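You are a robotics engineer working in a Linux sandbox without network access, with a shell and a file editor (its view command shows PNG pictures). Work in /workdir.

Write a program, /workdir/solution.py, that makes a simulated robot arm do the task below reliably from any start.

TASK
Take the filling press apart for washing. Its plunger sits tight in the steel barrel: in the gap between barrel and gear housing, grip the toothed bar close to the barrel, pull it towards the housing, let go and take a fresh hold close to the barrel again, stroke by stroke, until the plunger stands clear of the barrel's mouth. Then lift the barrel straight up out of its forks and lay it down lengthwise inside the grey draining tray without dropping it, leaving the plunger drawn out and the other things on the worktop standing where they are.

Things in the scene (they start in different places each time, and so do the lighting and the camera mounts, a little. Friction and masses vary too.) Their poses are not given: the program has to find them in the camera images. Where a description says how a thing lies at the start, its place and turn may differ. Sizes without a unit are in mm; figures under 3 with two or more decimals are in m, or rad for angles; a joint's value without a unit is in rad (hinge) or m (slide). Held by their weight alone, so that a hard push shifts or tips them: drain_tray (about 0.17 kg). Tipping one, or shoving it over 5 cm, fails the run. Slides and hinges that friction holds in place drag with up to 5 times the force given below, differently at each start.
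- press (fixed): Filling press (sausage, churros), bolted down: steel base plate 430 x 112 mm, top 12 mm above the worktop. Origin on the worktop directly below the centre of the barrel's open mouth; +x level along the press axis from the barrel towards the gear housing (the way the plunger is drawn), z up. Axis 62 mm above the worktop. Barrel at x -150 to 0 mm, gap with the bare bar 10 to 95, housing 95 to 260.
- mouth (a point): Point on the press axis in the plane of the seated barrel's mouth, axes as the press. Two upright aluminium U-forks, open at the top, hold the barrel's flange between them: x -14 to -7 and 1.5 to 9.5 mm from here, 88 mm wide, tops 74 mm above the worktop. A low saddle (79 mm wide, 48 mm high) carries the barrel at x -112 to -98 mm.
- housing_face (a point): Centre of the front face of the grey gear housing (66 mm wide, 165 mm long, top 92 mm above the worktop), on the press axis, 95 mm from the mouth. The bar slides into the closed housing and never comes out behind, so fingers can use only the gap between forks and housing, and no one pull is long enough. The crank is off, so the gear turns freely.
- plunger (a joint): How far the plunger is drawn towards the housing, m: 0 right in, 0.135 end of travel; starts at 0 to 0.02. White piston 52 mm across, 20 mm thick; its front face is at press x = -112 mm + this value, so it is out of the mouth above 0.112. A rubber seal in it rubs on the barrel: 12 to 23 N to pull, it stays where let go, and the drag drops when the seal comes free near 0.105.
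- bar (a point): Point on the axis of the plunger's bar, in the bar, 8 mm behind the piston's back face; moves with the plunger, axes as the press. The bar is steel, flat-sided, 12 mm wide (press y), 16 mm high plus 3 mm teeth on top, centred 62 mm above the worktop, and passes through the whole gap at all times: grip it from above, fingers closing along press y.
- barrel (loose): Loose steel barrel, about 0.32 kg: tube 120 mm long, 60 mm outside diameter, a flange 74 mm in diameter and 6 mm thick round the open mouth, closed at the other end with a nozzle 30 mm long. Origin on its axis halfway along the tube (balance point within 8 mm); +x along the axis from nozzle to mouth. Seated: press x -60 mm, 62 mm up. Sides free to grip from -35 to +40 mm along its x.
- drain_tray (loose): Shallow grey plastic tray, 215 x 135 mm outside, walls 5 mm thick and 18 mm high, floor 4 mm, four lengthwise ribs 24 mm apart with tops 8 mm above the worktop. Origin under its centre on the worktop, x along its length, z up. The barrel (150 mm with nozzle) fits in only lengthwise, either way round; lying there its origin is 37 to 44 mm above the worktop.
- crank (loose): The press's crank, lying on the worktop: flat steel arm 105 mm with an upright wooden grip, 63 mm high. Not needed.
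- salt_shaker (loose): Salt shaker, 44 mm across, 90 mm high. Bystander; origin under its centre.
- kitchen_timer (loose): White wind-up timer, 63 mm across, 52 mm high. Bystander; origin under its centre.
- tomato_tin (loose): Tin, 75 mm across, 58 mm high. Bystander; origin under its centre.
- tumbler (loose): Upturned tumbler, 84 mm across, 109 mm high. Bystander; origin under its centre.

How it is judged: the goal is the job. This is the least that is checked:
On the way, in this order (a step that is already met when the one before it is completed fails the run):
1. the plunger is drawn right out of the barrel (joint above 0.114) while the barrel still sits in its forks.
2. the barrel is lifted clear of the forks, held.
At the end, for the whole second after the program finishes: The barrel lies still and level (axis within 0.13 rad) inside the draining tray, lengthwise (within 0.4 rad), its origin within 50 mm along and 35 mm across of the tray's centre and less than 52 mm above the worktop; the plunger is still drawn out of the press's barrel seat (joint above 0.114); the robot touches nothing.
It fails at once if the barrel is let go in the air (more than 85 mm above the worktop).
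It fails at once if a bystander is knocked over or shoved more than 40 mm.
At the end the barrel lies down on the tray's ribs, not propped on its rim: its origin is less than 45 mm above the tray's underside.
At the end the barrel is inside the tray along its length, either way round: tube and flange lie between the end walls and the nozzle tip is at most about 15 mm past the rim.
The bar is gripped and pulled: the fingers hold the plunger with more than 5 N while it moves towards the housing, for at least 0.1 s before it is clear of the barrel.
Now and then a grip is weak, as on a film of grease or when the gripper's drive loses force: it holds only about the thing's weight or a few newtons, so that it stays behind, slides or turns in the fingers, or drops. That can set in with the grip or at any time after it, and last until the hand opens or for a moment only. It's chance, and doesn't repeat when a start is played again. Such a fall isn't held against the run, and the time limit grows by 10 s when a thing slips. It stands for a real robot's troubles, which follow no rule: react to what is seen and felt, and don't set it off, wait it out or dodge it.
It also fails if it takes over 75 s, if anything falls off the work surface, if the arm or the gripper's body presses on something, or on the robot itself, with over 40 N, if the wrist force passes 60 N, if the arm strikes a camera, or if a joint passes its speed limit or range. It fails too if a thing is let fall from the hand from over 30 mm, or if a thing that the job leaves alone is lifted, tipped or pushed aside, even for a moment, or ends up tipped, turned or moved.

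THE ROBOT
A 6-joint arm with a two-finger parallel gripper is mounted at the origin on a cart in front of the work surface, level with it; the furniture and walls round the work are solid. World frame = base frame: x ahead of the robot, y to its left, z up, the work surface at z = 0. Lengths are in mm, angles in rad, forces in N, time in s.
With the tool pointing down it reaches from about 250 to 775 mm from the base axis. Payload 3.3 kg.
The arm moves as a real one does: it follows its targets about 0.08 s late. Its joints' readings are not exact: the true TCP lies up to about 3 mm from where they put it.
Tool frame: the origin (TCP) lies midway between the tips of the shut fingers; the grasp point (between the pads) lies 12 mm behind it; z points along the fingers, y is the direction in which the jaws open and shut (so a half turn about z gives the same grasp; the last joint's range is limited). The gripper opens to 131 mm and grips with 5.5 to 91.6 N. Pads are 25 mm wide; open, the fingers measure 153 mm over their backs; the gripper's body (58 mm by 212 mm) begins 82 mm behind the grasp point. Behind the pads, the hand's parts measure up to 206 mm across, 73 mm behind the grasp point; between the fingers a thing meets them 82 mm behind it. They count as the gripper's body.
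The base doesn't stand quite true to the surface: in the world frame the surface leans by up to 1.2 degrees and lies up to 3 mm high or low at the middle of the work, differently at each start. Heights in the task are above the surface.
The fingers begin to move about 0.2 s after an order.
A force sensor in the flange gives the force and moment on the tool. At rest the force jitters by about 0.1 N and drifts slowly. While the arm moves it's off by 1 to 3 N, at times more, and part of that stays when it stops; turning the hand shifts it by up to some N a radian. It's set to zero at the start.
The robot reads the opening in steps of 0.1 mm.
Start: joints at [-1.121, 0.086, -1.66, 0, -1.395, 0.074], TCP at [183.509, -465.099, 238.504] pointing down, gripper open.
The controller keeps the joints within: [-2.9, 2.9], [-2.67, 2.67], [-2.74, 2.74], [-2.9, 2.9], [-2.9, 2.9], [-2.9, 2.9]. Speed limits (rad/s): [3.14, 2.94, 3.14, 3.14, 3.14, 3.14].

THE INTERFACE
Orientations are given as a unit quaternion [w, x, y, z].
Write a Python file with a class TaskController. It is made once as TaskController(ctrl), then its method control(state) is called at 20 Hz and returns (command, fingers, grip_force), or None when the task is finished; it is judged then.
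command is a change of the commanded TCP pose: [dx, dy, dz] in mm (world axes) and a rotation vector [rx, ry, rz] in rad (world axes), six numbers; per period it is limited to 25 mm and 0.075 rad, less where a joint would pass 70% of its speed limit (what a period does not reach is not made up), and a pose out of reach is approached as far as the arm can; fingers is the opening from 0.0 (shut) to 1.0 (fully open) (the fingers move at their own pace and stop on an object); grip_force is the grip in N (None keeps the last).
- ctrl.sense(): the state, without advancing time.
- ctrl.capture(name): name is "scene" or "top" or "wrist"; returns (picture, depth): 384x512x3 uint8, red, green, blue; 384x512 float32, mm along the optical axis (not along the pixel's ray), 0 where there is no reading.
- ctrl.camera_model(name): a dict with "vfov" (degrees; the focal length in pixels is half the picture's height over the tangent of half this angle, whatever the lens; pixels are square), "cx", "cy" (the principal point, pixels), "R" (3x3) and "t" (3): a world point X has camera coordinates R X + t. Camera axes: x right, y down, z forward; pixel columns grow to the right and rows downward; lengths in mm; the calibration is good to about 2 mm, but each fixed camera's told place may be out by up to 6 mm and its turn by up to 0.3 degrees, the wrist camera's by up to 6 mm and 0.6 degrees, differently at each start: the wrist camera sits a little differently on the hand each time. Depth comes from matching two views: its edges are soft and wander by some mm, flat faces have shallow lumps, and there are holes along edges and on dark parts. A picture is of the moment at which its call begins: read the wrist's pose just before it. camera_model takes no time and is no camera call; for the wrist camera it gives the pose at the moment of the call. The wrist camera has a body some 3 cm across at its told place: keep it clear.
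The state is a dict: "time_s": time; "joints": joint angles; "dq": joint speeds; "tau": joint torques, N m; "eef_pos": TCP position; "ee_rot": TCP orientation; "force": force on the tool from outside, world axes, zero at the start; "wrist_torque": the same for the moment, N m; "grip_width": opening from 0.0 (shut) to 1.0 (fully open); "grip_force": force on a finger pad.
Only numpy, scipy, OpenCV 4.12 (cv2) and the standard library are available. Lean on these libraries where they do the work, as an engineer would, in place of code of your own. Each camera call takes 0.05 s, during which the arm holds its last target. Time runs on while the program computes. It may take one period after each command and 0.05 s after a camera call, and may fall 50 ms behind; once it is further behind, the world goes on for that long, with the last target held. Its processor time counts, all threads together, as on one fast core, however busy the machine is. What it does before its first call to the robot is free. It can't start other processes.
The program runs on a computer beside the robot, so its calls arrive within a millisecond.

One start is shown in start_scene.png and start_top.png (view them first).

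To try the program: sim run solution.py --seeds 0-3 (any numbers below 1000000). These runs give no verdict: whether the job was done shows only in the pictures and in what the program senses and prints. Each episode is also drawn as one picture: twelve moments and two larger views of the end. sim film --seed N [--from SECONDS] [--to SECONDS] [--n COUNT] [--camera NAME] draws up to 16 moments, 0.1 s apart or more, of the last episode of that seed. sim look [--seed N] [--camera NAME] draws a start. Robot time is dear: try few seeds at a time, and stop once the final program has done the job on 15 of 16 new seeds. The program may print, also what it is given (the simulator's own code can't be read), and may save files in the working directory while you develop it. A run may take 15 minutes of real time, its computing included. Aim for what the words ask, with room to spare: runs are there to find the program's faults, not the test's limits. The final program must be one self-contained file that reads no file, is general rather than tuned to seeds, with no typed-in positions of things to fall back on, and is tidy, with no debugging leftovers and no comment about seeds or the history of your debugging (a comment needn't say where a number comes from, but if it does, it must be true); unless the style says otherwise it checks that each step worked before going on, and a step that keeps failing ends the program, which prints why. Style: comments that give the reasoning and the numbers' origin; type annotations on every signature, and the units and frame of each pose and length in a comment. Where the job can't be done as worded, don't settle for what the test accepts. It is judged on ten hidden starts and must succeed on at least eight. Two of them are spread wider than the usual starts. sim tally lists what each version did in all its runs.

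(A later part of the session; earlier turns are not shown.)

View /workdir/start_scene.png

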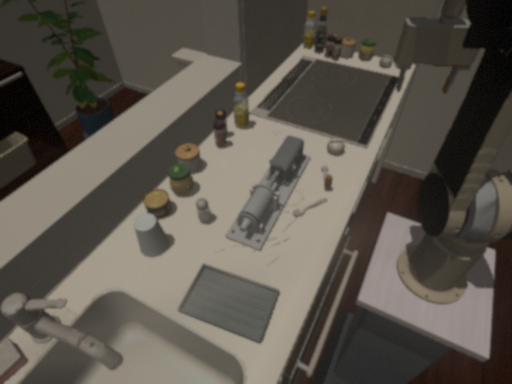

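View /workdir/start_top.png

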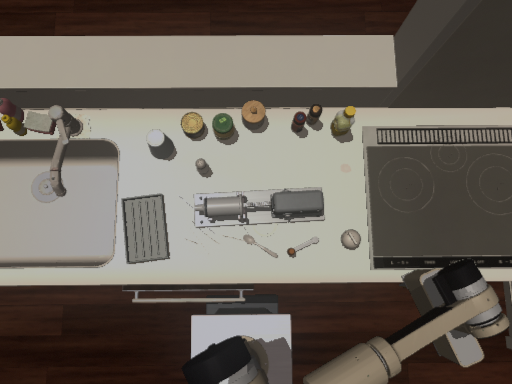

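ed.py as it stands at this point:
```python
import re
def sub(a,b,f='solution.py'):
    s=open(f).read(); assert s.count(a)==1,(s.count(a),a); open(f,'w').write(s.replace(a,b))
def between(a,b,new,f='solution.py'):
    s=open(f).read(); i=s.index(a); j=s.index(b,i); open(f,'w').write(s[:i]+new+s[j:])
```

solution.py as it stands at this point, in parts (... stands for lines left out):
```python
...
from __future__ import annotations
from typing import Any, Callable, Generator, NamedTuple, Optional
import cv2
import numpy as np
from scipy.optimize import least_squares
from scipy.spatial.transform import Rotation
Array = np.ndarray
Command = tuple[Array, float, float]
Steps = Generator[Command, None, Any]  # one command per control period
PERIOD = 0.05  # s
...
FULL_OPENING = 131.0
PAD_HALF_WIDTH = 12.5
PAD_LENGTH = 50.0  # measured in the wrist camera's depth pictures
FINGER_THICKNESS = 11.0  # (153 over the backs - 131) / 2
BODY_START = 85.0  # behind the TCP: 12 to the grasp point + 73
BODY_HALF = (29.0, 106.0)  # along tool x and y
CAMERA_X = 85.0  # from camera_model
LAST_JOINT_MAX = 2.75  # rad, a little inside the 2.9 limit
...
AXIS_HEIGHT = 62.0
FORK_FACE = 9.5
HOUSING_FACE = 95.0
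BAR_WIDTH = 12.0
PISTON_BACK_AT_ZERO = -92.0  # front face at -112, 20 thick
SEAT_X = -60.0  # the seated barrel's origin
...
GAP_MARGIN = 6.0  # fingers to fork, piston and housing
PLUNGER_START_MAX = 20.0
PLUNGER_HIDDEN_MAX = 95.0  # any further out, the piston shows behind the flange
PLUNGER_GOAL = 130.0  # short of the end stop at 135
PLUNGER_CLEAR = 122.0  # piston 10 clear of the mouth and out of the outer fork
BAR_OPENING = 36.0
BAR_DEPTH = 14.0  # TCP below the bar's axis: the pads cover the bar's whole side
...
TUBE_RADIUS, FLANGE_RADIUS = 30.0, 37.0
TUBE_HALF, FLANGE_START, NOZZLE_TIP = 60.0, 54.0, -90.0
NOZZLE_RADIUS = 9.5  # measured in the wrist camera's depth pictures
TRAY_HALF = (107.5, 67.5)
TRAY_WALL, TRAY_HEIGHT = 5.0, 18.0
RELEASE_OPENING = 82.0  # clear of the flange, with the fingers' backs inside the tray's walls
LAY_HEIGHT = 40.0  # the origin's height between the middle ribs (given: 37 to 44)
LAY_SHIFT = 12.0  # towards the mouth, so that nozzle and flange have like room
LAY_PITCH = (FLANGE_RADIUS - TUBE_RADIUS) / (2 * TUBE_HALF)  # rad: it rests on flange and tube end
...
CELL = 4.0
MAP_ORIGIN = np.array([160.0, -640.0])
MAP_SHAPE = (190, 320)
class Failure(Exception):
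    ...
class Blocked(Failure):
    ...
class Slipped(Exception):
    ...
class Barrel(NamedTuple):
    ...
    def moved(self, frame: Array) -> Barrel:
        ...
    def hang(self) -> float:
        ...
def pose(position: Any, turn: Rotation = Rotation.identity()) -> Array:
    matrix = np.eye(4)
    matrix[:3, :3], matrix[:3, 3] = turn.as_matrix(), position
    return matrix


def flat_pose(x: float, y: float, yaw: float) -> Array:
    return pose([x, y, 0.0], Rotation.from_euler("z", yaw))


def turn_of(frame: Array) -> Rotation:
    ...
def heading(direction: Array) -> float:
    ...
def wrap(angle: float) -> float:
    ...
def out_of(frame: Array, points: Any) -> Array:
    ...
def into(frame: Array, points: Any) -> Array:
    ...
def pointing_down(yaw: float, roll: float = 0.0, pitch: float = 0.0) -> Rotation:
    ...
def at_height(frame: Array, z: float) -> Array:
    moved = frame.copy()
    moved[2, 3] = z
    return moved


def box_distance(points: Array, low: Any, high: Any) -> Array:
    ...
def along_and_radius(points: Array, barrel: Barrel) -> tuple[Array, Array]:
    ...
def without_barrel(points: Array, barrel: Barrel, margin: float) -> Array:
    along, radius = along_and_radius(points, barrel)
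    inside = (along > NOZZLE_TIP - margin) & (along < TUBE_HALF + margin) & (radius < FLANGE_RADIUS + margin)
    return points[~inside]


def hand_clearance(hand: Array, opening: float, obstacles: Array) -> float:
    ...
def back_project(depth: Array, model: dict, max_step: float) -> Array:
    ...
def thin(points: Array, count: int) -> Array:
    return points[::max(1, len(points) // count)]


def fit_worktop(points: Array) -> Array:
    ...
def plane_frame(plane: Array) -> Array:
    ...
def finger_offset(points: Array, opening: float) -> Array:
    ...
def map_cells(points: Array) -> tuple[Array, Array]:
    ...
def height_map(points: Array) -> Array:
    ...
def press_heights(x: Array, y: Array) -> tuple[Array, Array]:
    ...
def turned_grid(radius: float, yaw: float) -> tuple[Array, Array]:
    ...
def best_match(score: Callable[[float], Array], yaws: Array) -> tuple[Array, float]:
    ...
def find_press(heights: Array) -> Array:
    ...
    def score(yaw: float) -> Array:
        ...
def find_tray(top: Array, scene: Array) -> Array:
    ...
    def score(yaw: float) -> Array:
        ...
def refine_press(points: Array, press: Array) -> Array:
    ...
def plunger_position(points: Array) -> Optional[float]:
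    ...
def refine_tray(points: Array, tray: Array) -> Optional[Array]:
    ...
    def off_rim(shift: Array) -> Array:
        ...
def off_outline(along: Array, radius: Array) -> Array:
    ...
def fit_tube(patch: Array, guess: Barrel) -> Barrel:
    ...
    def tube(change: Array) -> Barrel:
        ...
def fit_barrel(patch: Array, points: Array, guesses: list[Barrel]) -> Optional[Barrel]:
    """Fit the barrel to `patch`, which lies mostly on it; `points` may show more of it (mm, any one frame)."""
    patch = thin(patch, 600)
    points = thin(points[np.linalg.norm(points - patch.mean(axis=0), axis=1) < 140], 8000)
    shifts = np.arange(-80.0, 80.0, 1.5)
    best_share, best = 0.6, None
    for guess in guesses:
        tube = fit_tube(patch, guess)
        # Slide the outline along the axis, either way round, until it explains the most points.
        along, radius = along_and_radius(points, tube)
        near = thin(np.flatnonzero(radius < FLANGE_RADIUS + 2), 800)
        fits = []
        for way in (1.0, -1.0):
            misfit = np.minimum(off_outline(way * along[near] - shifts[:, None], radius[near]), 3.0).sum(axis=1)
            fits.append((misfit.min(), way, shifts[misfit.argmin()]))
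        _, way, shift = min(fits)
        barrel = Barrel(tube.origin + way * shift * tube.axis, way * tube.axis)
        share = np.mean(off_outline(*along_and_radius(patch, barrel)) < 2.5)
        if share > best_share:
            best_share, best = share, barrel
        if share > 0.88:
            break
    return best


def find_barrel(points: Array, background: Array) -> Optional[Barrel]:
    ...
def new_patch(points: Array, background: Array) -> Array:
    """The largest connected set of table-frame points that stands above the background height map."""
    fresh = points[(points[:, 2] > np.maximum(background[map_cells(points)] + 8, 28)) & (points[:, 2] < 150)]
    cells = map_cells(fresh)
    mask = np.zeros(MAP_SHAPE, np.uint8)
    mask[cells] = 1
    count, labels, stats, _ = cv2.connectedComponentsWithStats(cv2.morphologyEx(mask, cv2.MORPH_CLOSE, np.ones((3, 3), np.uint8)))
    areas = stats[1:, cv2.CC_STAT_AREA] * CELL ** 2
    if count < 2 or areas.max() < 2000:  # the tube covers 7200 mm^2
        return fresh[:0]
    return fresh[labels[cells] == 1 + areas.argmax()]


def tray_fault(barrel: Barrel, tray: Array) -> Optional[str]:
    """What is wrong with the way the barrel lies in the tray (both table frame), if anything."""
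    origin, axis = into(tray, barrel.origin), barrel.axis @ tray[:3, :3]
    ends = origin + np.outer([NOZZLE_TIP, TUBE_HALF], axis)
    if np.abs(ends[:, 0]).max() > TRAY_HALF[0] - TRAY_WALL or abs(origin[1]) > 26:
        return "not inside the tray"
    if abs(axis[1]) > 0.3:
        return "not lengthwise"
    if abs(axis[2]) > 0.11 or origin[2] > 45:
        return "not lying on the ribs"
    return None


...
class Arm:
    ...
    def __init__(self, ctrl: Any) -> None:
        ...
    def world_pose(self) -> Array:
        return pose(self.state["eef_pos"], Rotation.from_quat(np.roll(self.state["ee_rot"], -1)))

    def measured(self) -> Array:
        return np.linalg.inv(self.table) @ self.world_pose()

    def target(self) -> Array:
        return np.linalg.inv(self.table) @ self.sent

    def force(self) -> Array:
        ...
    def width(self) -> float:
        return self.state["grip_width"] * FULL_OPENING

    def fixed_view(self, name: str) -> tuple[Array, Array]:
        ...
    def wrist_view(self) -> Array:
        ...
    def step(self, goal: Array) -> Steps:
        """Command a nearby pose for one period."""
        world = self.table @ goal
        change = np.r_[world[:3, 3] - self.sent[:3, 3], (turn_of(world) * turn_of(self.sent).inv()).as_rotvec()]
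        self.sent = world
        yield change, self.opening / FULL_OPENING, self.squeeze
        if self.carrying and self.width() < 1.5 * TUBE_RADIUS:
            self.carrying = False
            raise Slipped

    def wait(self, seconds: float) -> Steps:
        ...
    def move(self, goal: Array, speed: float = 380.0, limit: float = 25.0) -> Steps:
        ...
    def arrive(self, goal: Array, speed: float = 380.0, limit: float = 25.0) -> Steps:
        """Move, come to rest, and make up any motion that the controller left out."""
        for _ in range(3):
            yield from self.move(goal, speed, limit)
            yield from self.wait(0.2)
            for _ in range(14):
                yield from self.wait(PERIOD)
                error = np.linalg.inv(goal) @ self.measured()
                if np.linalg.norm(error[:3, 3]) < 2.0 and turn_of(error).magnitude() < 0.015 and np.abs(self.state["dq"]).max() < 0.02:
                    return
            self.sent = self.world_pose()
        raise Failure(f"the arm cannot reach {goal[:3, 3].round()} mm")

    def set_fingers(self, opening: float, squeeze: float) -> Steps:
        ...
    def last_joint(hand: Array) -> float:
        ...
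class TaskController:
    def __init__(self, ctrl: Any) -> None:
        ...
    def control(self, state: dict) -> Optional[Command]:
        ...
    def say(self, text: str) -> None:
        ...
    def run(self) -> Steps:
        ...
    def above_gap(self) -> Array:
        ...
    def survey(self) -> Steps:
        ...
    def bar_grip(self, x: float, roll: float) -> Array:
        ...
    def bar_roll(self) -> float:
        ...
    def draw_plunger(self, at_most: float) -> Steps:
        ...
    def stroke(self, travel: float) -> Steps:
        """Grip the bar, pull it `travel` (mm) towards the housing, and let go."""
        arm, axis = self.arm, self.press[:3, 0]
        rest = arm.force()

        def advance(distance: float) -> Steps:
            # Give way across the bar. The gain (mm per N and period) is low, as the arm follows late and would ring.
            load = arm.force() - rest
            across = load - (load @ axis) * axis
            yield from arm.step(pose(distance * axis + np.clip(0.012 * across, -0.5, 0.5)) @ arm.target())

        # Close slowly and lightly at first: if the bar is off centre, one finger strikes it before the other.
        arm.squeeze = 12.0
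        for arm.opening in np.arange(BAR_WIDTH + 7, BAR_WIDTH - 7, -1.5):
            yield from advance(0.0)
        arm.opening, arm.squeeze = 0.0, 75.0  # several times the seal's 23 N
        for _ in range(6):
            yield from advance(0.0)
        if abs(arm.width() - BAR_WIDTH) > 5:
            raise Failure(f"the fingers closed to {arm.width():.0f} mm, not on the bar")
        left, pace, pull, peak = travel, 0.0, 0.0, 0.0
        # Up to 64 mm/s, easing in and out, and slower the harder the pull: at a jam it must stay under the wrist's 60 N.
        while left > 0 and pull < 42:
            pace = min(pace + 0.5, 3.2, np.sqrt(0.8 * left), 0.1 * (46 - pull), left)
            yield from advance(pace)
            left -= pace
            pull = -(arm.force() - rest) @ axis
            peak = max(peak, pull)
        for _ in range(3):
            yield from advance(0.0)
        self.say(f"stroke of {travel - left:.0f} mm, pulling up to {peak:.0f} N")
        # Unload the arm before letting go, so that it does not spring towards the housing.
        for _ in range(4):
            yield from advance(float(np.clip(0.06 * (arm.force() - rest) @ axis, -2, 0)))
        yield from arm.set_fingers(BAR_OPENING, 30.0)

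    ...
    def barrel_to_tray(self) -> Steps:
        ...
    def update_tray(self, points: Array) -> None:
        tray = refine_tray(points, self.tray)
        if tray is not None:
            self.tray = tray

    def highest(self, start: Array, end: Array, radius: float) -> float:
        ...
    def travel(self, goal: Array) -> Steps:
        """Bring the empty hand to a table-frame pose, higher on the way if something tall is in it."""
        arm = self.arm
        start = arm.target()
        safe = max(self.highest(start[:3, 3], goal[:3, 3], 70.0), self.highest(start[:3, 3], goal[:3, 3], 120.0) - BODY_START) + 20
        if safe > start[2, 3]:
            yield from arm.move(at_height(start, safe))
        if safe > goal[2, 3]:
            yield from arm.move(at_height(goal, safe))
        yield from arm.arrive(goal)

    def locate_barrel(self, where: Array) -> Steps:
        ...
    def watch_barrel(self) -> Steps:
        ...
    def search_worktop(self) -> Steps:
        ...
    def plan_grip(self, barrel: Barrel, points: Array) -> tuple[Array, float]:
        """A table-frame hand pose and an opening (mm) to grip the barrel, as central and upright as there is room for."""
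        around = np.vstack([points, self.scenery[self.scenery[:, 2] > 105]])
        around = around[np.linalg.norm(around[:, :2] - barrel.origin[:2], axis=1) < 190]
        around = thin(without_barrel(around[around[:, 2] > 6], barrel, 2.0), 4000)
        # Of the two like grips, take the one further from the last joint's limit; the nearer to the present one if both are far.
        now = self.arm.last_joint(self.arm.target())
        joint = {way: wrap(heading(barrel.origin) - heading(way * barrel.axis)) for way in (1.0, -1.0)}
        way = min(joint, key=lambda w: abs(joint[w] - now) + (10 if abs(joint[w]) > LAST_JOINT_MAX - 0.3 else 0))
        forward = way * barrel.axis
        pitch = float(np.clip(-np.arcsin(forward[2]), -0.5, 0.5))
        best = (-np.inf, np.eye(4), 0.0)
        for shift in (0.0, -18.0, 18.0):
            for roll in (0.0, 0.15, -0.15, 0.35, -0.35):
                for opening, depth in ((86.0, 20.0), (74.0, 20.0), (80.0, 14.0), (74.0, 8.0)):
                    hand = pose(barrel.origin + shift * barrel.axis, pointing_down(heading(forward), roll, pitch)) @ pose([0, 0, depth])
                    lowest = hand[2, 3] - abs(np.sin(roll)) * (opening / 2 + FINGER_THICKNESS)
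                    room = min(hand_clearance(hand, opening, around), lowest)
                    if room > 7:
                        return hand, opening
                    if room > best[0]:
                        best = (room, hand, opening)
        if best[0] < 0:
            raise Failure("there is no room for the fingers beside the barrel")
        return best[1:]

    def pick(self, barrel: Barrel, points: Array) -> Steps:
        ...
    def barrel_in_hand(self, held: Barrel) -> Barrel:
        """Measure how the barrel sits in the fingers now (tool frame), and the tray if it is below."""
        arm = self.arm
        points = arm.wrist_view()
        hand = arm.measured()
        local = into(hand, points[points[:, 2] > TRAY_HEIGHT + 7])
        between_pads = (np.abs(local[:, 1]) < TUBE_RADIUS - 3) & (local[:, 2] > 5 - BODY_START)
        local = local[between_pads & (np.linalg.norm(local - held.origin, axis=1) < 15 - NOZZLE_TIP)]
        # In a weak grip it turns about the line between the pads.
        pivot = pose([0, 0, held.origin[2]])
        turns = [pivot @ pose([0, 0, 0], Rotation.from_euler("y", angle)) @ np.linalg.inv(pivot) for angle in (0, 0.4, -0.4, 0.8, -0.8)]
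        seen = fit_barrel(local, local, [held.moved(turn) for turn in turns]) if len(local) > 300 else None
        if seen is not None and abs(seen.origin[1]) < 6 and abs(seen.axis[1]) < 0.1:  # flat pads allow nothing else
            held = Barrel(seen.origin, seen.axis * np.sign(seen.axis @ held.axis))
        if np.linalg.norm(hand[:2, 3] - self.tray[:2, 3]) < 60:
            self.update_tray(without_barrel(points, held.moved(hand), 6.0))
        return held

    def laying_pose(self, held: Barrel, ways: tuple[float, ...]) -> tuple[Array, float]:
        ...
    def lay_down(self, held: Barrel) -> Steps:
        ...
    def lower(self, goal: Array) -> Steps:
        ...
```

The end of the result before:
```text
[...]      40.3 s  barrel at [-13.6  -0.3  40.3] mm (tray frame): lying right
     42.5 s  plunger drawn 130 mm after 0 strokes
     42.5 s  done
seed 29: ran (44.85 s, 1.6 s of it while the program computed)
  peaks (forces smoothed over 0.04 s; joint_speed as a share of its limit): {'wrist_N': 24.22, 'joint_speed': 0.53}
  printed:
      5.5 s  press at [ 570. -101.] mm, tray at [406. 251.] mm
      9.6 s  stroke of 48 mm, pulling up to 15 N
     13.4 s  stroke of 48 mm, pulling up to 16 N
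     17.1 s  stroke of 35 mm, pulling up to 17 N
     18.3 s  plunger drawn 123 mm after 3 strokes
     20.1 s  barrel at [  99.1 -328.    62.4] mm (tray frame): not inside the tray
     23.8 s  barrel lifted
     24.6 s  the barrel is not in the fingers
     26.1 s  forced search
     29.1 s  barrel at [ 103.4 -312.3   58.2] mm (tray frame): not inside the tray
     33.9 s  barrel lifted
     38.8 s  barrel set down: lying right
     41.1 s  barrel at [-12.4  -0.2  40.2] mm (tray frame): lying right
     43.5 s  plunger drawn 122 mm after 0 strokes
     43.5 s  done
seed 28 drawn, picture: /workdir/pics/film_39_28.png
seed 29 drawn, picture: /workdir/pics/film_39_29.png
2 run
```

```bash
cd /workdir; python3 - <<'E'
import pickle,numpy as np
L=pickle.load(open('w/d0.pkl','rb'))['log'];q=np.array([s['joints'] for s,_ in L]);p=np.array([s['eef_pos'] for s,_ in L]);r=np.hypot(p[:,0],p[:,1])
a=q[:,1];b=q[:,1]-q[:,2];c=b-q[:,4];n=len(a);o=np.ones(n);z=0*o
A=np.vstack([np.c_[np.sin(a),np.sin(b),np.cos(b),np.sin(c),o,z],np.c_[np.cos(a),np.cos(b),-np.sin(b),np.cos(c),z,o]])
x,res,*_=np.linalg.lstsq(A,np.r_[r,p[:,2]],rcond=None);print(x.round(1),np.sqrt(res/n))
for h in(20,50,165,190,215,260): print(h,round(x[4]+np.sqrt((x[0]+np.hypot(x[1],x[2]))**2-(h+x[3]-x[5])**2)))
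E
```

```text
[390.6 472.   -0.6 346.3   1.6 277.5] [0.07646474]
20 860
50 856
165 832
190 824
215 816
260 799
```

```bash
cd /workdir; python3 - <<'E'
from ed import *
sub('''        for arm.opening in np.arange(BAR_WIDTH + 7, BAR_WIDTH - 7, -1.5):
''','''        for opening in np.arange(BAR_WIDTH + 7, BAR_WIDTH - 7, -1.5):
            arm.opening = float(opening)
''')
sub('''    matrix = np.eye(4)
''','''    """The pose of a frame at `position` (mm), turned by `turn`, both in its parent frame."""
    matrix = np.eye(4)
''')
sub('''    return pose([x, y, 0.0], Rot''','''    """The pose of an upright frame at x, y (mm) in its parent's z = 0 plane."""
    return pose([x, y, 0.0], Rot''')
sub('''    moved = frame.copy()
''','''    """The same table-frame pose at height z (mm)."""
    moved = frame.copy()
''')
sub('''    along, radius = along_and_radius(points, barrel)
    inside''','''    """The points (mm, in the frame `barrel` is given in) more than `margin` (mm) outside a cylinder round it."""
    along, radius = along_and_radius(points, barrel)
    inside''')
sub('''    return points[::max''','''    """An even sample of the points: at least `count`, if there are that many."""
    return points[::max''')
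sub('''    count, labels, stats, _ = cv2.connectedComponentsWithStats(cv2.morphologyEx(mask, cv2.MORPH_CLOSE, np.ones((3, 3), np.uint8)))
''','''    mask = cv2.morphologyEx(mask, cv2.MORPH_CLOSE, np.ones((3, 3), np.uint8))
    count, labels, stats, _ = cv2.connectedComponentsWithStats(mask)
''')
sub('''                if np.linalg.norm(error[:3, 3]) < 2.0 and turn_of(error).magnitude() < 0.015 and np.abs(self.state["dq"]).max() < 0.02:
''','''                there = np.linalg.norm(error[:3, 3]) < 2.0 and turn_of(error).magnitude() < 0.015
                if there and np.abs(self.state["dq"]).max() < 0.02:
''')
sub('''        return pose(self.state["eef_pos"]''','''        """The measured tool pose in the world frame."""
        return pose(self.state["eef_pos"]''')
sub('''        return np.linalg.inv(self.table) @ self.world_pose()

''','''        """The measured tool pose in the table frame."""
        return np.linalg.inv(self.table) @ self.world_pose()

''')
sub('''        return np.linalg.inv(self.table) @ self.sent
''','''        """The commanded tool pose in the table frame."""
        return np.linalg.inv(self.table) @ self.sent
''')
sub('''        return self.state["grip_width"] *''','''        """The measured opening (mm)."""
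        return self.state["grip_width"] *''')
sub('''        tray = refine_tray(points, self.tray)
''','''        """Refine the tray's pose from table-frame points (mm), if enough of its rim shows."""
        tray = refine_tray(points, self.tray)
''')
sub('''self.width() < 1.5 * TUBE_RADIUS:
''','''self.width() < 1.5 * TUBE_RADIUS:  # the fingers have closed past the tube
''')
sub('''        safe = max(self.highest(start[:3, 3], goal[:3, 3], 70.0), self.highest(start[:3, 3], goal[:3, 3], 120.0) - BODY_START) + 20
''','''        # The fingers reach 56 from the hand's axis; its body reaches 110, but higher up.
        way = start[:3, 3], goal[:3, 3]
        safe = max(self.highest(*way, 70.0), self.highest(*way, 120.0) - BODY_START) + 20
''')
sub('''                    hand = pose(barrel.origin + shift * barrel.axis, pointing_down(heading(forward), roll, pitch)) @ pose([0, 0, depth])
''','''                    turn = pointing_down(heading(forward), roll, pitch)
                    hand = pose(barrel.origin + shift * barrel.axis, turn) @ pose([0, 0, depth])
''')
sub('''        best = (-np.inf, np.eye(4), 0.0)
''','''        # In order of preference: shift (mm) from the balance point, roll, opening (mm), TCP past the axis (mm).
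        best = (-np.inf, np.eye(4), 0.0)
''')
sub('''        turns = [pivot @ pose([0, 0, 0], Rotation.from_euler("y", angle)) @ np.linalg.inv(pivot) for angle in (0, 0.4, -0.4, 0.8, -0.8)]
''','''        turns = [pivot @ pose([0, 0, 0], Rotation.from_euler("y", angle)) @ np.linalg.inv(pivot)
                 for angle in (0, 0.4, -0.4, 0.8, -0.8)]
''')
sub('''        # Of the two like grips, take the one further from the last joint's limit; the nearer to the present one if both are far.
''','''        # Of the two like grips, take the one that needs less turning, unless it is near the last joint's limit.
''')
sub('''    if np.abs(ends[:, 0]).max()''','''    # Across, the flange has 62.5 - 37 of room; the angles are tighter than the task's 0.4 and 0.13.
    if np.abs(ends[:, 0]).max()''')
sub('''        # Slide the outline along''','''        # Slide the outline along''')
sub('''    best_share, best = 0.6, None
''','''    best_share, best = 0.6, None  # share of the patch on the outline: a right fit has over 0.9
''')
E
grep -n "DBG\|pickle\|seed" solution.py; sim run solution.py --seeds 100-107 | grep -v "drawn, pic\|printed"
```

```text
seed 100: ran (30.93 s, 0.88 s of it while the program computed)
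  peaks (forces smoothed over 0.04 s; joint_speed as a share of its limit): {'wrist_N': 14.78, 'joint_speed': 0.5}
      4.4 s  press at [526. -24.] mm, tray at [494. 292.] mm
      8.5 s  stroke of 48 mm, pulling up to 11 N
     12.4 s  stroke of 48 mm, pulling up to 12 N
     15.9 s  stroke of 26 mm, pulling up to 11 N
     17.0 s  plunger drawn 128 mm after 3 strokes
     18.9 s  barrel at [  49.6 -265.7   62.6] mm (tray frame): not inside the tray
     22.5 s  barrel lifted
     27.2 s  barrel set down: lying right
     29.6 s  barrel at [-12.    0.5  40. ] mm (tray frame): lying right
     29.6 s  done
seed 101: ran (32.07 s, 0.97 s of it while the program computed)
  peaks (forces smoothed over 0.04 s; joint_speed as a share of its limit): {'wrist_N': 24.57, 'joint_speed': 0.3}
      5.0 s  press at [550. -55.] mm, tray at [538. 229.] mm
      9.0 s  stroke of 48 mm, pulling up to 16 N
     12.9 s  stroke of 48 mm, pulling up to 16 N
     16.4 s  stroke of 27 mm, pulling up to 15 N
     17.6 s  plunger drawn 129 mm after 3 strokes
     19.4 s  barrel at [  27.1 -223.7   62.4] mm (tray frame): not inside the tray
     23.1 s  barrel lifted
     28.2 s  barrel set down: lying right
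     30.7 s  barrel at [11.7 -0.4 39.8] mm (tray frame): lying right
     30.7 s  done
seed 102: ran (32.05 s, 1.1 s of it while the program computed)
  peaks (forces smoothed over 0.04 s; joint_speed as a share of its limit): {'wrist_N': 19.78, 'joint_speed': 0.28}
      5.0 s  press at [489. -27.] mm, tray at [417. 297.] mm
      9.0 s  stroke of 48 mm, pulling up to 11 N
     12.9 s  stroke of 48 mm, pulling up to 11 N
     16.1 s  stroke of 18 mm, pulling up to 7 N
     17.2 s  plunger drawn 130 mm after 3 strokes
     19.1 s  barrel at [  35.4 -276.4   62. ] mm (tray frame): not inside the tray
     22.6 s  barrel lifted
     28.2 s  barrel set down: lying right
     30.7 s  barrel at [13.  -0.1 40.2] mm (tray frame): lying right
     30.7 s  done
seed 103: ran (32.49 s, 1.54 s of it while the program computed)
  peaks (forces smoothed over 0.04 s; joint_speed as a share of its limit): {'wrist_N': 29.05, 'joint_speed': 0.29}
      6.0 s  press at [466. -51.] mm, tray at [542. 329.] mm
     10.0 s  stroke of 48 mm, pulling up to 10 N
     13.9 s  stroke of 48 mm, pulling up to 9 N
     17.3 s  stroke of 22 mm, pulling up to 5 N
     18.4 s  plunger drawn 130 mm after 3 strokes
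     20.3 s  barrel at [ -83.4 -326.7   61.9] mm (tray frame): not inside the tray
     23.8 s  barrel lifted
     28.6 s  barrel set down: lying right
     31.1 s  barrel at [12.9 -0.3 40.1] mm (tray frame): lying right
     31.1 s  done
seed 104: ran (32.85 s, 1.3 s of it while the program computed)
  peaks (forces smoothed over 0.04 s; joint_speed as a share of its limit): {'wrist_N': 22.97, 'joint_speed': 0.47}
      5.7 s  press at [459. -15.] mm, tray at [583. 273.] mm
      9.8 s  stroke of 48 mm, pulling up to 15 N
     13.7 s  stroke of 48 mm, pulling up to 15 N
     17.2 s  stroke of 29 mm, pulling up to 13 N
     18.4 s  plunger drawn 126 mm after 3 strokes
     20.2 s  barrel at [-163.3 -215.    62. ] mm (tray frame): not inside the tray
     23.9 s  barrel lifted
     29.1 s  barrel set down: lying right
     31.5 s  barrel at [-13.4  -0.2  40. ] mm (tray frame): lying right
     31.5 s  done
seed 105: ran (32.45 s, 1.5 s of it while the program computed)
  peaks (forces smoothed over 0.04 s; joint_speed as a share of its limit): {'wrist_N': 20.71, 'joint_speed': 0.27}
      5.8 s  press at [570. -19.] mm, tray at [602. 317.] mm
      9.9 s  stroke of 48 mm, pulling up to 10 N
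     13.8 s  stroke of 48 mm, pulling up to 10 N
     17.2 s  stroke of 27 mm, pulling up to 9 N
     18.4 s  plunger drawn 130 mm after 3 strokes
     20.2 s  barrel at [   4.7 -280.9   61.8] mm (tray frame): not inside the tray
     23.9 s  barrel lifted
     28.6 s  barrel set down: lying right
     31.1 s  barrel at [13.   0.  40.1] mm (tray frame): lying right
     31.1 s  done
seed 106: ran (31.55 s, 0.85 s of it while the program computed)
  peaks (forces smoothed over 0.04 s; joint_speed as a share of its limit): {'wrist_N': 22.67, 'joint_speed': 0.56}
      4.9 s  press at [ 571. -102.] mm, tray at [523. 218.] mm
      8.9 s  stroke of 48 mm, pulling up to 11 N
     12.8 s  stroke of 48 mm, pulling up to 10 N
     16.4 s  stroke of 32 mm, pulling up to 10 N
     17.5 s  plunger drawn 130 mm after 3 strokes
     19.4 s  barrel at [ -13.2 -265.7   62.3] mm (tray frame): not inside the tray
     23.2 s  barrel lifted
     27.8 s  barrel set down: lying right
     30.2 s  barrel at [-13.2  -0.1  40.4] mm (tray frame): lying right
     30.2 s  done
seed 107: ran (31.81 s, 1.41 s of it while the program computed)
  peaks (forces smoothed over 0.04 s; joint_speed as a share of its limit): {'wrist_N': 18.14, 'joint_speed': 0.46}
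      5.2 s  press at [488. -44.] mm, tray at [592. 328.] mm
      9.2 s  stroke of 48 mm, pulling up to 9 N
     13.1 s  stroke of 48 mm, pulling up to 9 N
     16.6 s  stroke of 28 mm, pulling up to 8 N
     17.7 s  plunger drawn 131 mm after 3 strokes
     19.6 s  barrel at [-117.4 -304.6   62.3] mm (tray frame): not inside the tray
     23.1 s  barrel lifted
     28.1 s  barrel set down: lying right
     30.5 s  barrel at [-14.2   0.4  40.2] mm (tray frame): lying right
     30.5 s  done
8 run
```

```bash
cd /workdir; sim run solution.py --seeds 108-115 | grep -v "printed"; sim tally | tail -30
```

```text
seed 108: ran (32.06 s, 0.86 s of it while the program computed)
  peaks (forces smoothed over 0.04 s; joint_speed as a share of its limit): {'wrist_N': 24.83, 'joint_speed': 0.28}
      5.3 s  press at [529. -25.] mm, tray at [541. 315.] mm
      9.4 s  stroke of 48 mm, pulling up to 14 N
     13.3 s  stroke of 48 mm, pulling up to 14 N
     16.9 s  stroke of 32 mm, pulling up to 13 N
     18.0 s  plunger drawn 127 mm after 3 strokes
     19.9 s  barrel at [ -19.  -284.2   62.4] mm (tray frame): not inside the tray
     23.6 s  barrel lifted
     28.3 s  barrel set down: lying right
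     30.7 s  barrel at [11.9 -0.3 40.2] mm (tray frame): lying right
     30.7 s  done
seed 109: ran (32.72 s, 1.47 s of it while the program computed)
  peaks (forces smoothed over 0.04 s; joint_speed as a share of its limit): {'wrist_N': 23.65, 'joint_speed': 0.3}
      5.7 s  press at [507.   3.] mm, tray at [515. 303.] mm
      9.8 s  stroke of 48 mm, pulling up to 12 N
     13.7 s  stroke of 48 mm, pulling up to 12 N
     17.2 s  stroke of 27 mm, pulling up to 12 N
     18.4 s  plunger drawn 129 mm after 3 strokes
     20.2 s  barrel at [ -39.1 -239.    63.1] mm (tray frame): not inside the tray
     23.9 s  barrel lifted
     28.9 s  barrel set down: lying right
     31.4 s  barrel at [12.6 -0.5 40.8] mm (tray frame): lying right
     31.4 s  done
seed 110: ran (32.09 s, 1.34 s of it while the program computed)
  peaks (forces smoothed over 0.04 s; joint_speed as a share of its limit): {'wrist_N': 21.33, 'joint_speed': 0.29}
      5.8 s  press at [492. -39.] mm, tray at [424. 293.] mm
      9.8 s  stroke of 48 mm, pulling up to 8 N
     13.7 s  stroke of 48 mm, pulling up to 9 N
     17.3 s  stroke of 35 mm, pulling up to 8 N
     18.4 s  plunger drawn 130 mm after 3 strokes
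     20.2 s  barrel at [ 114.9 -253.5   62.1] mm (tray frame): not inside the tray
     23.9 s  barrel lifted
     28.4 s  barrel set down: lying right
     30.7 s  barrel at [14.  -0.4 40.1] mm (tray frame): lying right
     30.7 s  done
seed 111: ran (32.55 s, 1.45 s of it while the program computed)
  peaks (forces smoothed over 0.04 s; joint_speed as a share of its limit): {'wrist_N': 19.88, 'joint_speed': 0.29}
      5.5 s  press at [ 612. -108.] mm, tray at [508. 296.] mm
      9.7 s  stroke of 48 mm, pulling up to 11 N
     13.6 s  stroke of 48 mm, pulling up to 12 N
     17.1 s  stroke of 34 mm, pulling up to 12 N
     18.3 s  plunger drawn 128 mm after 3 strokes
     20.1 s  barrel at [ 162.5 -322.2   62.5] mm (tray frame): not inside the tray
     23.8 s  barrel lifted
     28.7 s  barrel set down: lying right
     31.2 s  barrel at [11.7 -0.3 40.2] mm (tray frame): lying right
     31.2 s  done
seed 112: ran (31.77 s, 1.32 s of it while the program computed)
  peaks (forces smoothed over 0.04 s; joint_speed as a share of its limit): {'wrist_N': 21.45, 'joint_speed': 0.53}
      5.3 s  press at [ 527. -120.] mm, tray at [567. 224.] mm
      9.3 s  stroke of 48 mm, pulling up to 11 N
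     13.2 s  stroke of 48 mm, pulling up to 11 N
     16.8 s  stroke of 30 mm, pulling up to 11 N
     17.9 s  plunger drawn 130 mm after 3 strokes
     19.8 s  barrel at [ -97.6 -270.1   62.4] mm (tray frame): not inside the tray
     23.5 s  barrel lifted
     28.0 s  barrel set down: lying right
     30.4 s  barrel at [-13.5   0.   40.7] mm (tray frame): lying right
     30.4 s  done
seed 113: ran (35.58 s, 1.32 s of it while the program computed)
  peaks (forces smoothed over 0.04 s; joint_speed as a share of its limit): {'wrist_N': 27.6, 'joint_speed': 0.3}
      5.6 s  press at [ 594. -127.] mm, tray at [538. 221.] mm
      9.6 s  stroke of 48 mm, pulling up to 14 N
     13.5 s  stroke of 48 mm, pulling up to 14 N
     17.2 s  stroke of 35 mm, pulling up to 14 N
     20.4 s  stroke of 11 mm, pulling up to 9 N
     21.5 s  plunger drawn 126 mm after 4 strokes
     23.4 s  barrel at [  76.6 -283.    62.6] mm (tray frame): not inside the tray
     27.0 s  barrel lifted
     31.7 s  barrel set down: lying right
     34.2 s  barrel at [14.1 -0.4 40.3] mm (tray frame): lying right
     34.2 s  done
seed 114: ran (32.44 s, 1.34 s of it while the program computed)
  peaks (forces smoothed over 0.04 s; joint_speed as a share of its limit): {'wrist_N': 13.75, 'joint_speed': 0.28}
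      6.0 s  press at [552. -11.] mm, tray at [396. 261.] mm
     10.1 s  stroke of 48 mm, pulling up to 8 N
     13.9 s  stroke of 48 mm, pulling up to 9 N
     17.1 s  stroke of 16 mm, pulling up to 4 N
     18.2 s  plunger drawn 131 mm after 3 strokes
     20.3 s  barrel at [ 119.5 -223.8   61.3] mm (tray frame): not inside the tray
     24.0 s  barrel lifted
     28.6 s  barrel set down: lying right
     31.1 s  barrel at [12.8 -0.2 39.8] mm (tray frame): lying right
     31.1 s  done
seed 115: ran (32.64 s, 1.59 s of it while the program computed)
  peaks (forces smoothed over 0.04 s; joint_speed as a share of its limit): {'wrist_N': 24.77, 'joint_speed': 0.3}
      5.8 s  press at [462. -56.] mm, tray at [498. 280.] mm
      9.9 s  stroke of 48 mm, pulling up to 12 N
     13.8 s  stroke of 48 mm, pulling up to 12 N
     17.4 s  stroke of 35 mm, pulling up to 13 N
     18.5 s  plunger drawn 127 mm after 3 strokes
     20.4 s  barrel at [ -34.4 -279.4   62.9] mm (tray frame): not inside the tray
     24.1 s  barrel lifted
     28.8 s  barrel set down: lying right
     31.3 s  barrel at [13.6 -0.6 40.6] mm (tray frame): lying right
     31.3 s  done
seed 108 drawn, picture: /workdir/pics/film_55_108.png
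seed 109 drawn, picture: /workdir/pics/film_55_109.png
seed 110 drawn, picture: /workdir/pics/film_55_110.png
seed 111 drawn, picture: /workdir/pics/film_55_111.png
seed 112 drawn, picture: /workdir/pics/film_55_112.png
seed 113 drawn, picture: /workdir/pics/film_55_113.png
seed 114 drawn, picture: /workdir/pics/film_55_114.png
seed 115 drawn, picture: /workdir/pics/film_55_115.png
8 run
versions 1-5: 20 runs
version 6, solution.py: 8 runs, on seeds 6-13; peak wrist force 26 N, highest fall 0 mm, largest shift of a thing to be left alone 2 mm
version 7, inject.py: 1 runs, on seeds 20; peak wrist force 24 N, highest fall 68 mm, largest shift of a thing to be left alone 3 mm
version 8, inject.py: 1 runs, on seeds 21; peak wrist force 22 N, highest fall 0 mm, largest shift of a thing to be left alone 1 mm
version 9, inject.py: 1 runs, on seeds 22; peak wrist force 20 N, highest fall 32 mm, largest shift of a thing to be left alone 2 mm
version 10, inject.py: 1 runs, on seeds 23; peak wrist force 22 N, highest fall 50 mm, largest shift of a thing to be left alone 47 mm
version 11, inject.py: 1 runs, on seeds 24; peak wrist force 19 N, highest fall 59 mm, largest shift of a thing to be left alone 1 mm
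version 12, inject.py: 1 runs, on seeds 25; peak wrist force 21 N, highest fall 3 mm, largest shift of a thing to be left alone 0 mm
version 13, inject.py: 1 runs, on seeds 25; peak wrist force 21 N, highest fall 0 mm, largest shift of a thing to be left alone 0 mm
version 14, inject.py: 1 runs, on seeds 26; peak wrist force 22 N, highest fall 0 mm, largest shift of a thing to be left alone 2 mm
version 15, inject.py: 1 runs, on seeds 27; peak wrist force 23 N, highest fall 46 mm, largest shift of a thing to be left alone 2 mm
version 16, inject.py: 2 runs, on seeds 28-29; peak wrist force 24 N, highest fall 67 mm, largest shift of a thing to be left alone 3 mm
version 17, solution.py as it stands: 16 runs, on seeds 100-115; peak wrist force 29 N, highest fall 0 mm, largest shift of a thing to be left alone 3 mm
```

```bash
cd /workdir; cat > still.py <<'E'
import numpy as np
class TaskController:
    def __init__(s,c): pass
    def control(s,st): return None if st['time_s']>10 else (np.zeros(6),1.0,None)
E
sim run still.py --seeds 26 | head -2; sim tally | tail -1; sim film --seed 23 --from 24 --to 31.5 --n 16 --camera scene
python3 -c "
import cv2,numpy as np,glob
im=[cv2.imread(glob.glob(f'pics/film_*_{s}.png')[0])[675:,600:] for s in range(100,116)]
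im=[cv2.resize(i[80:370,100:500],None,fx=1.2,fy=1.2) for i in im]
cv2.imwrite('m.png',np.vstack([np.hstack(im[i*4:i*4+4]) for i in range(4)]))"; ls -t pics | head -3
```

View /workdir/m.png

```text
seed 26: ran (11.35 s)
  peaks (forces smoothed over 0.04 s; joint_speed as a share of its limit): {'wrist_N': 0.03, 'joint_speed': 0.0}
version 18, still.py: 1 runs, on seeds 26; peak wrist force 0 N, highest fall 0 mm, largest shift of a thing to be left alone 2 mm
picture: /workdir/pics/part_2_23.png
part_2_23.png
film_56_26.png
film_55_115.png
```

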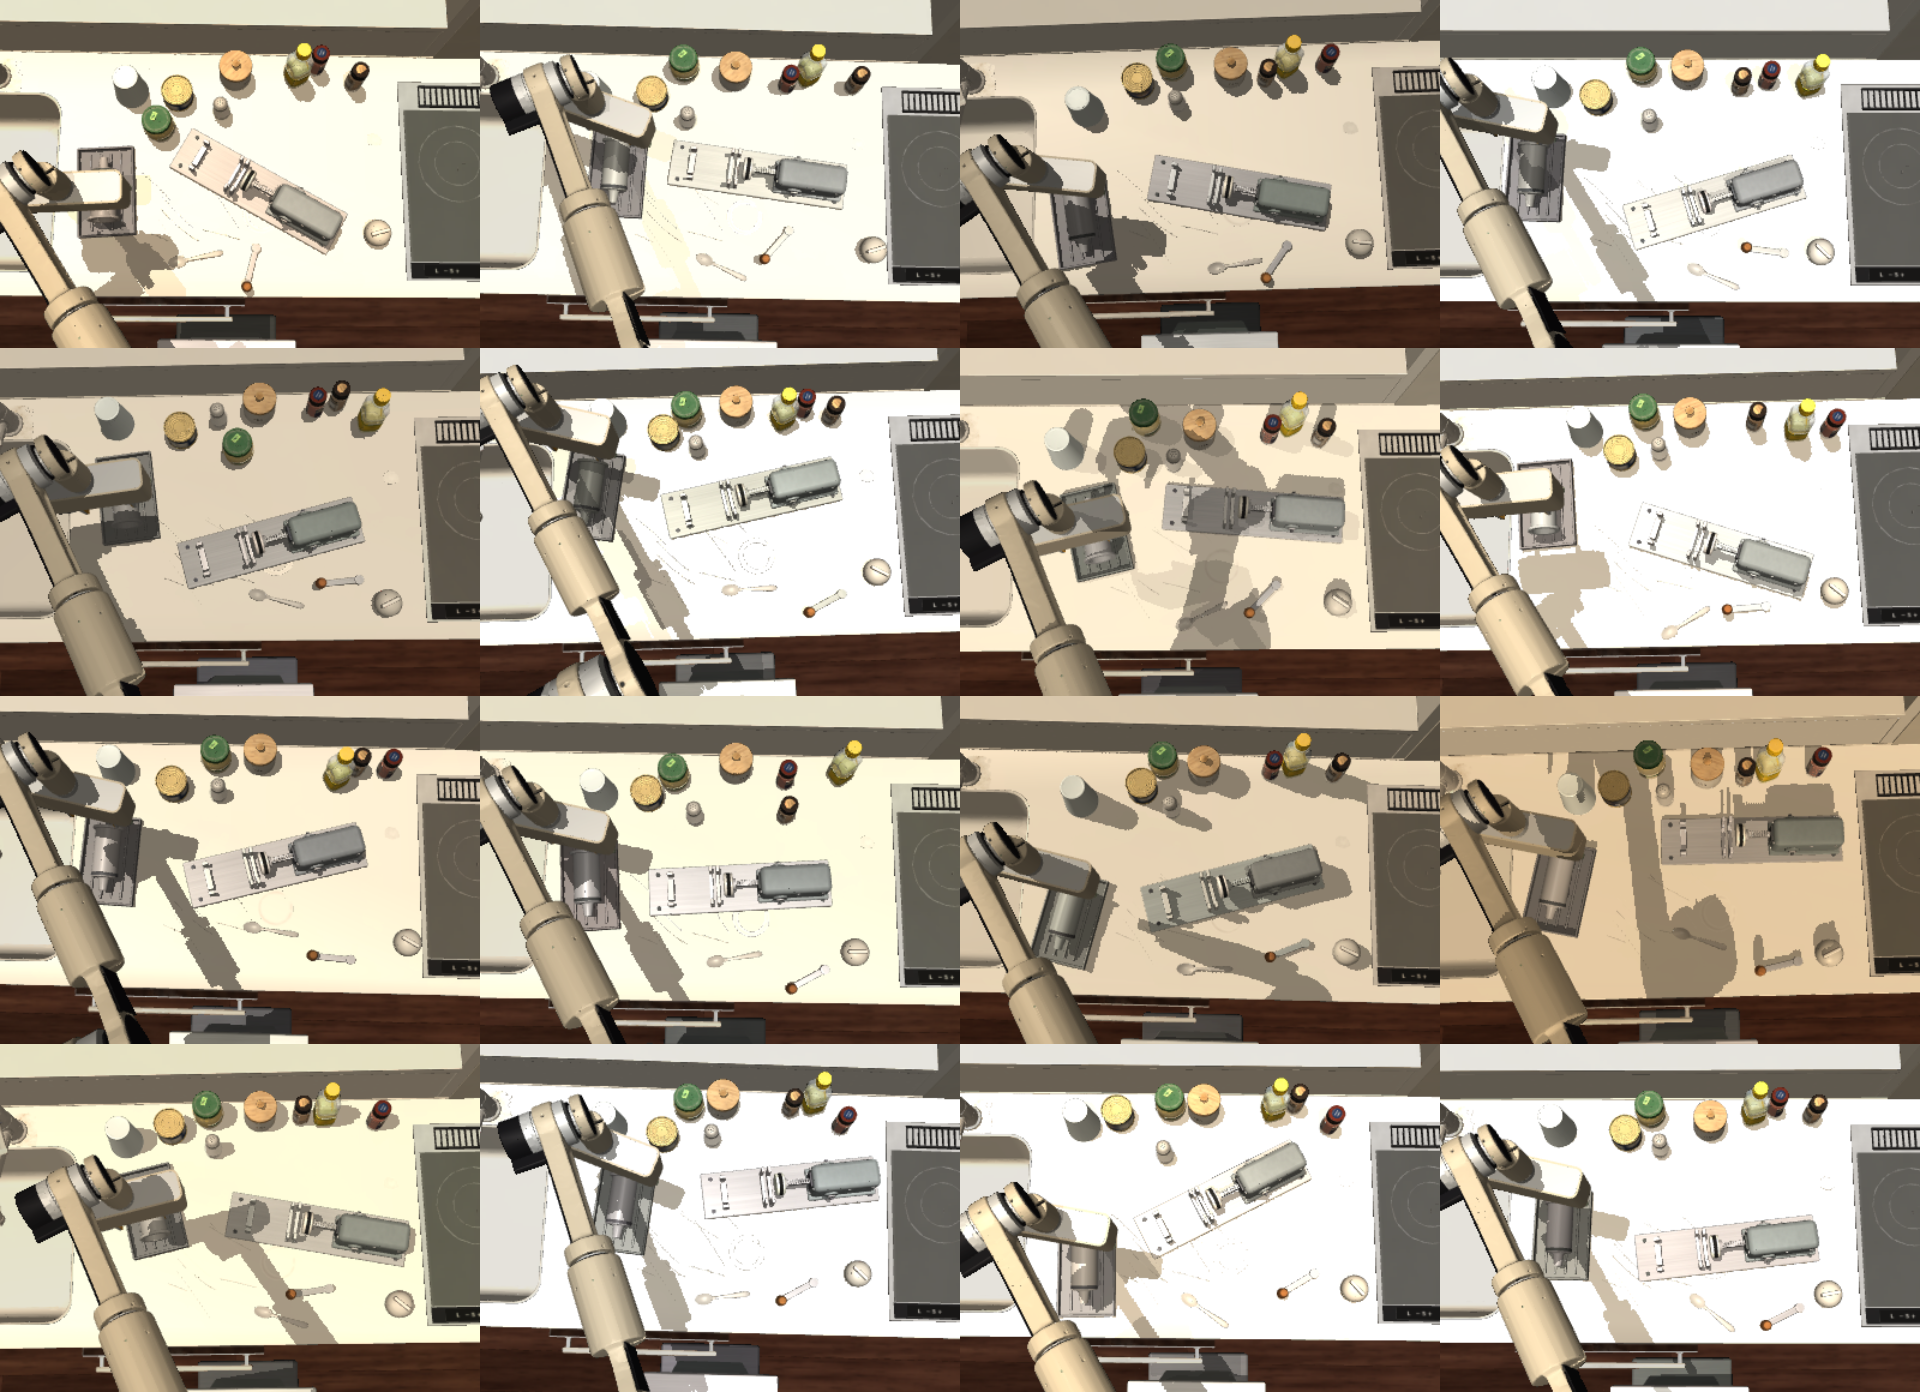

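View /workdir/pics/part_2_23.png

```bash
cd /workdir; mkdir -p dev; mv a.py b.py c.py t.py t2.py ed.py mk.py lg.py per.py viz.py lib_.py probe*.py inject.py still.py debug_version.py data w logs m.png m2.png last.pkl dev/ 2>/dev/null; rm -rf __pycache__; ls; sim tally | grep "as it stands"
```

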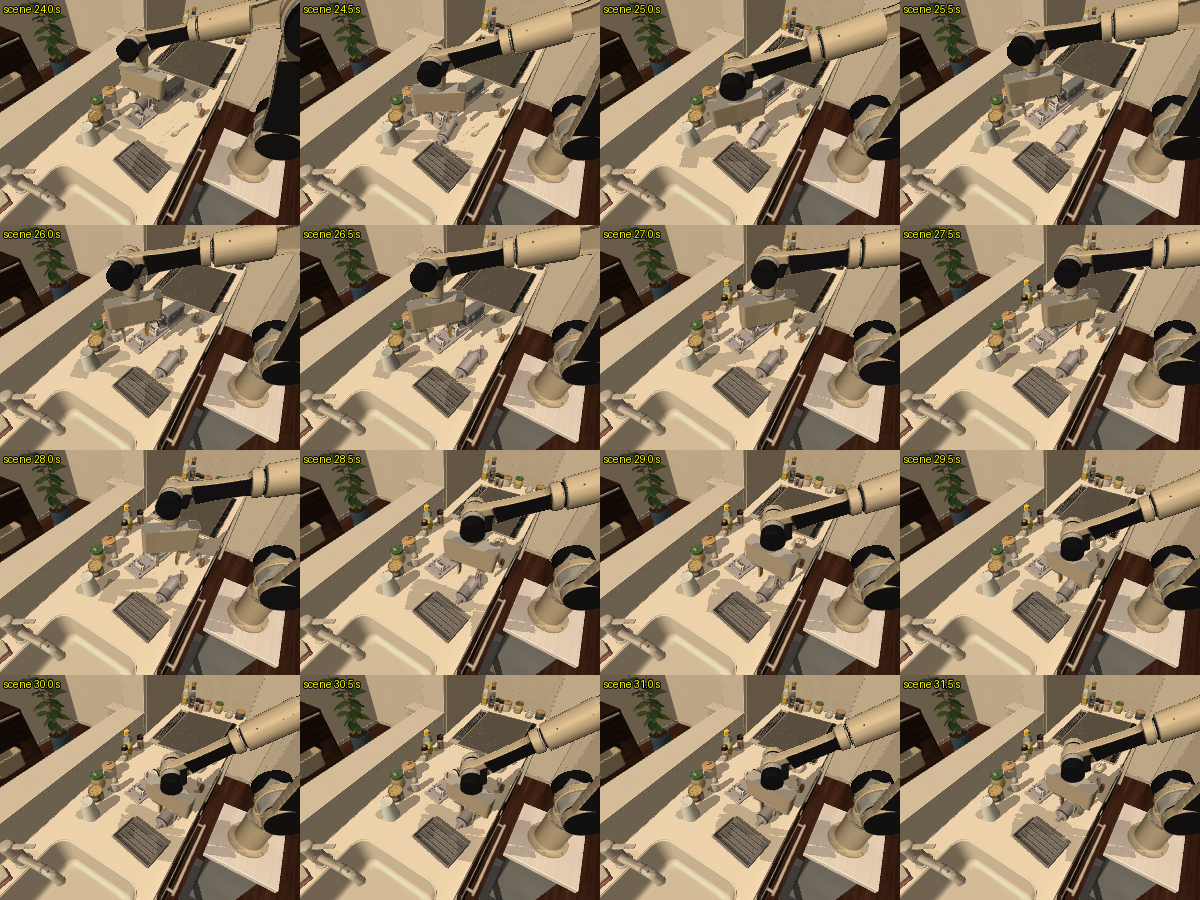

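```text
dev
pics
solution.py
start_scene.png
start_top.png
version 17, solution.py as it stands: 16 runs, on seeds 100-115; peak wrist force 29 N, highest fall 0 mm, largest shift of a thing to be left alone 3 mm
```

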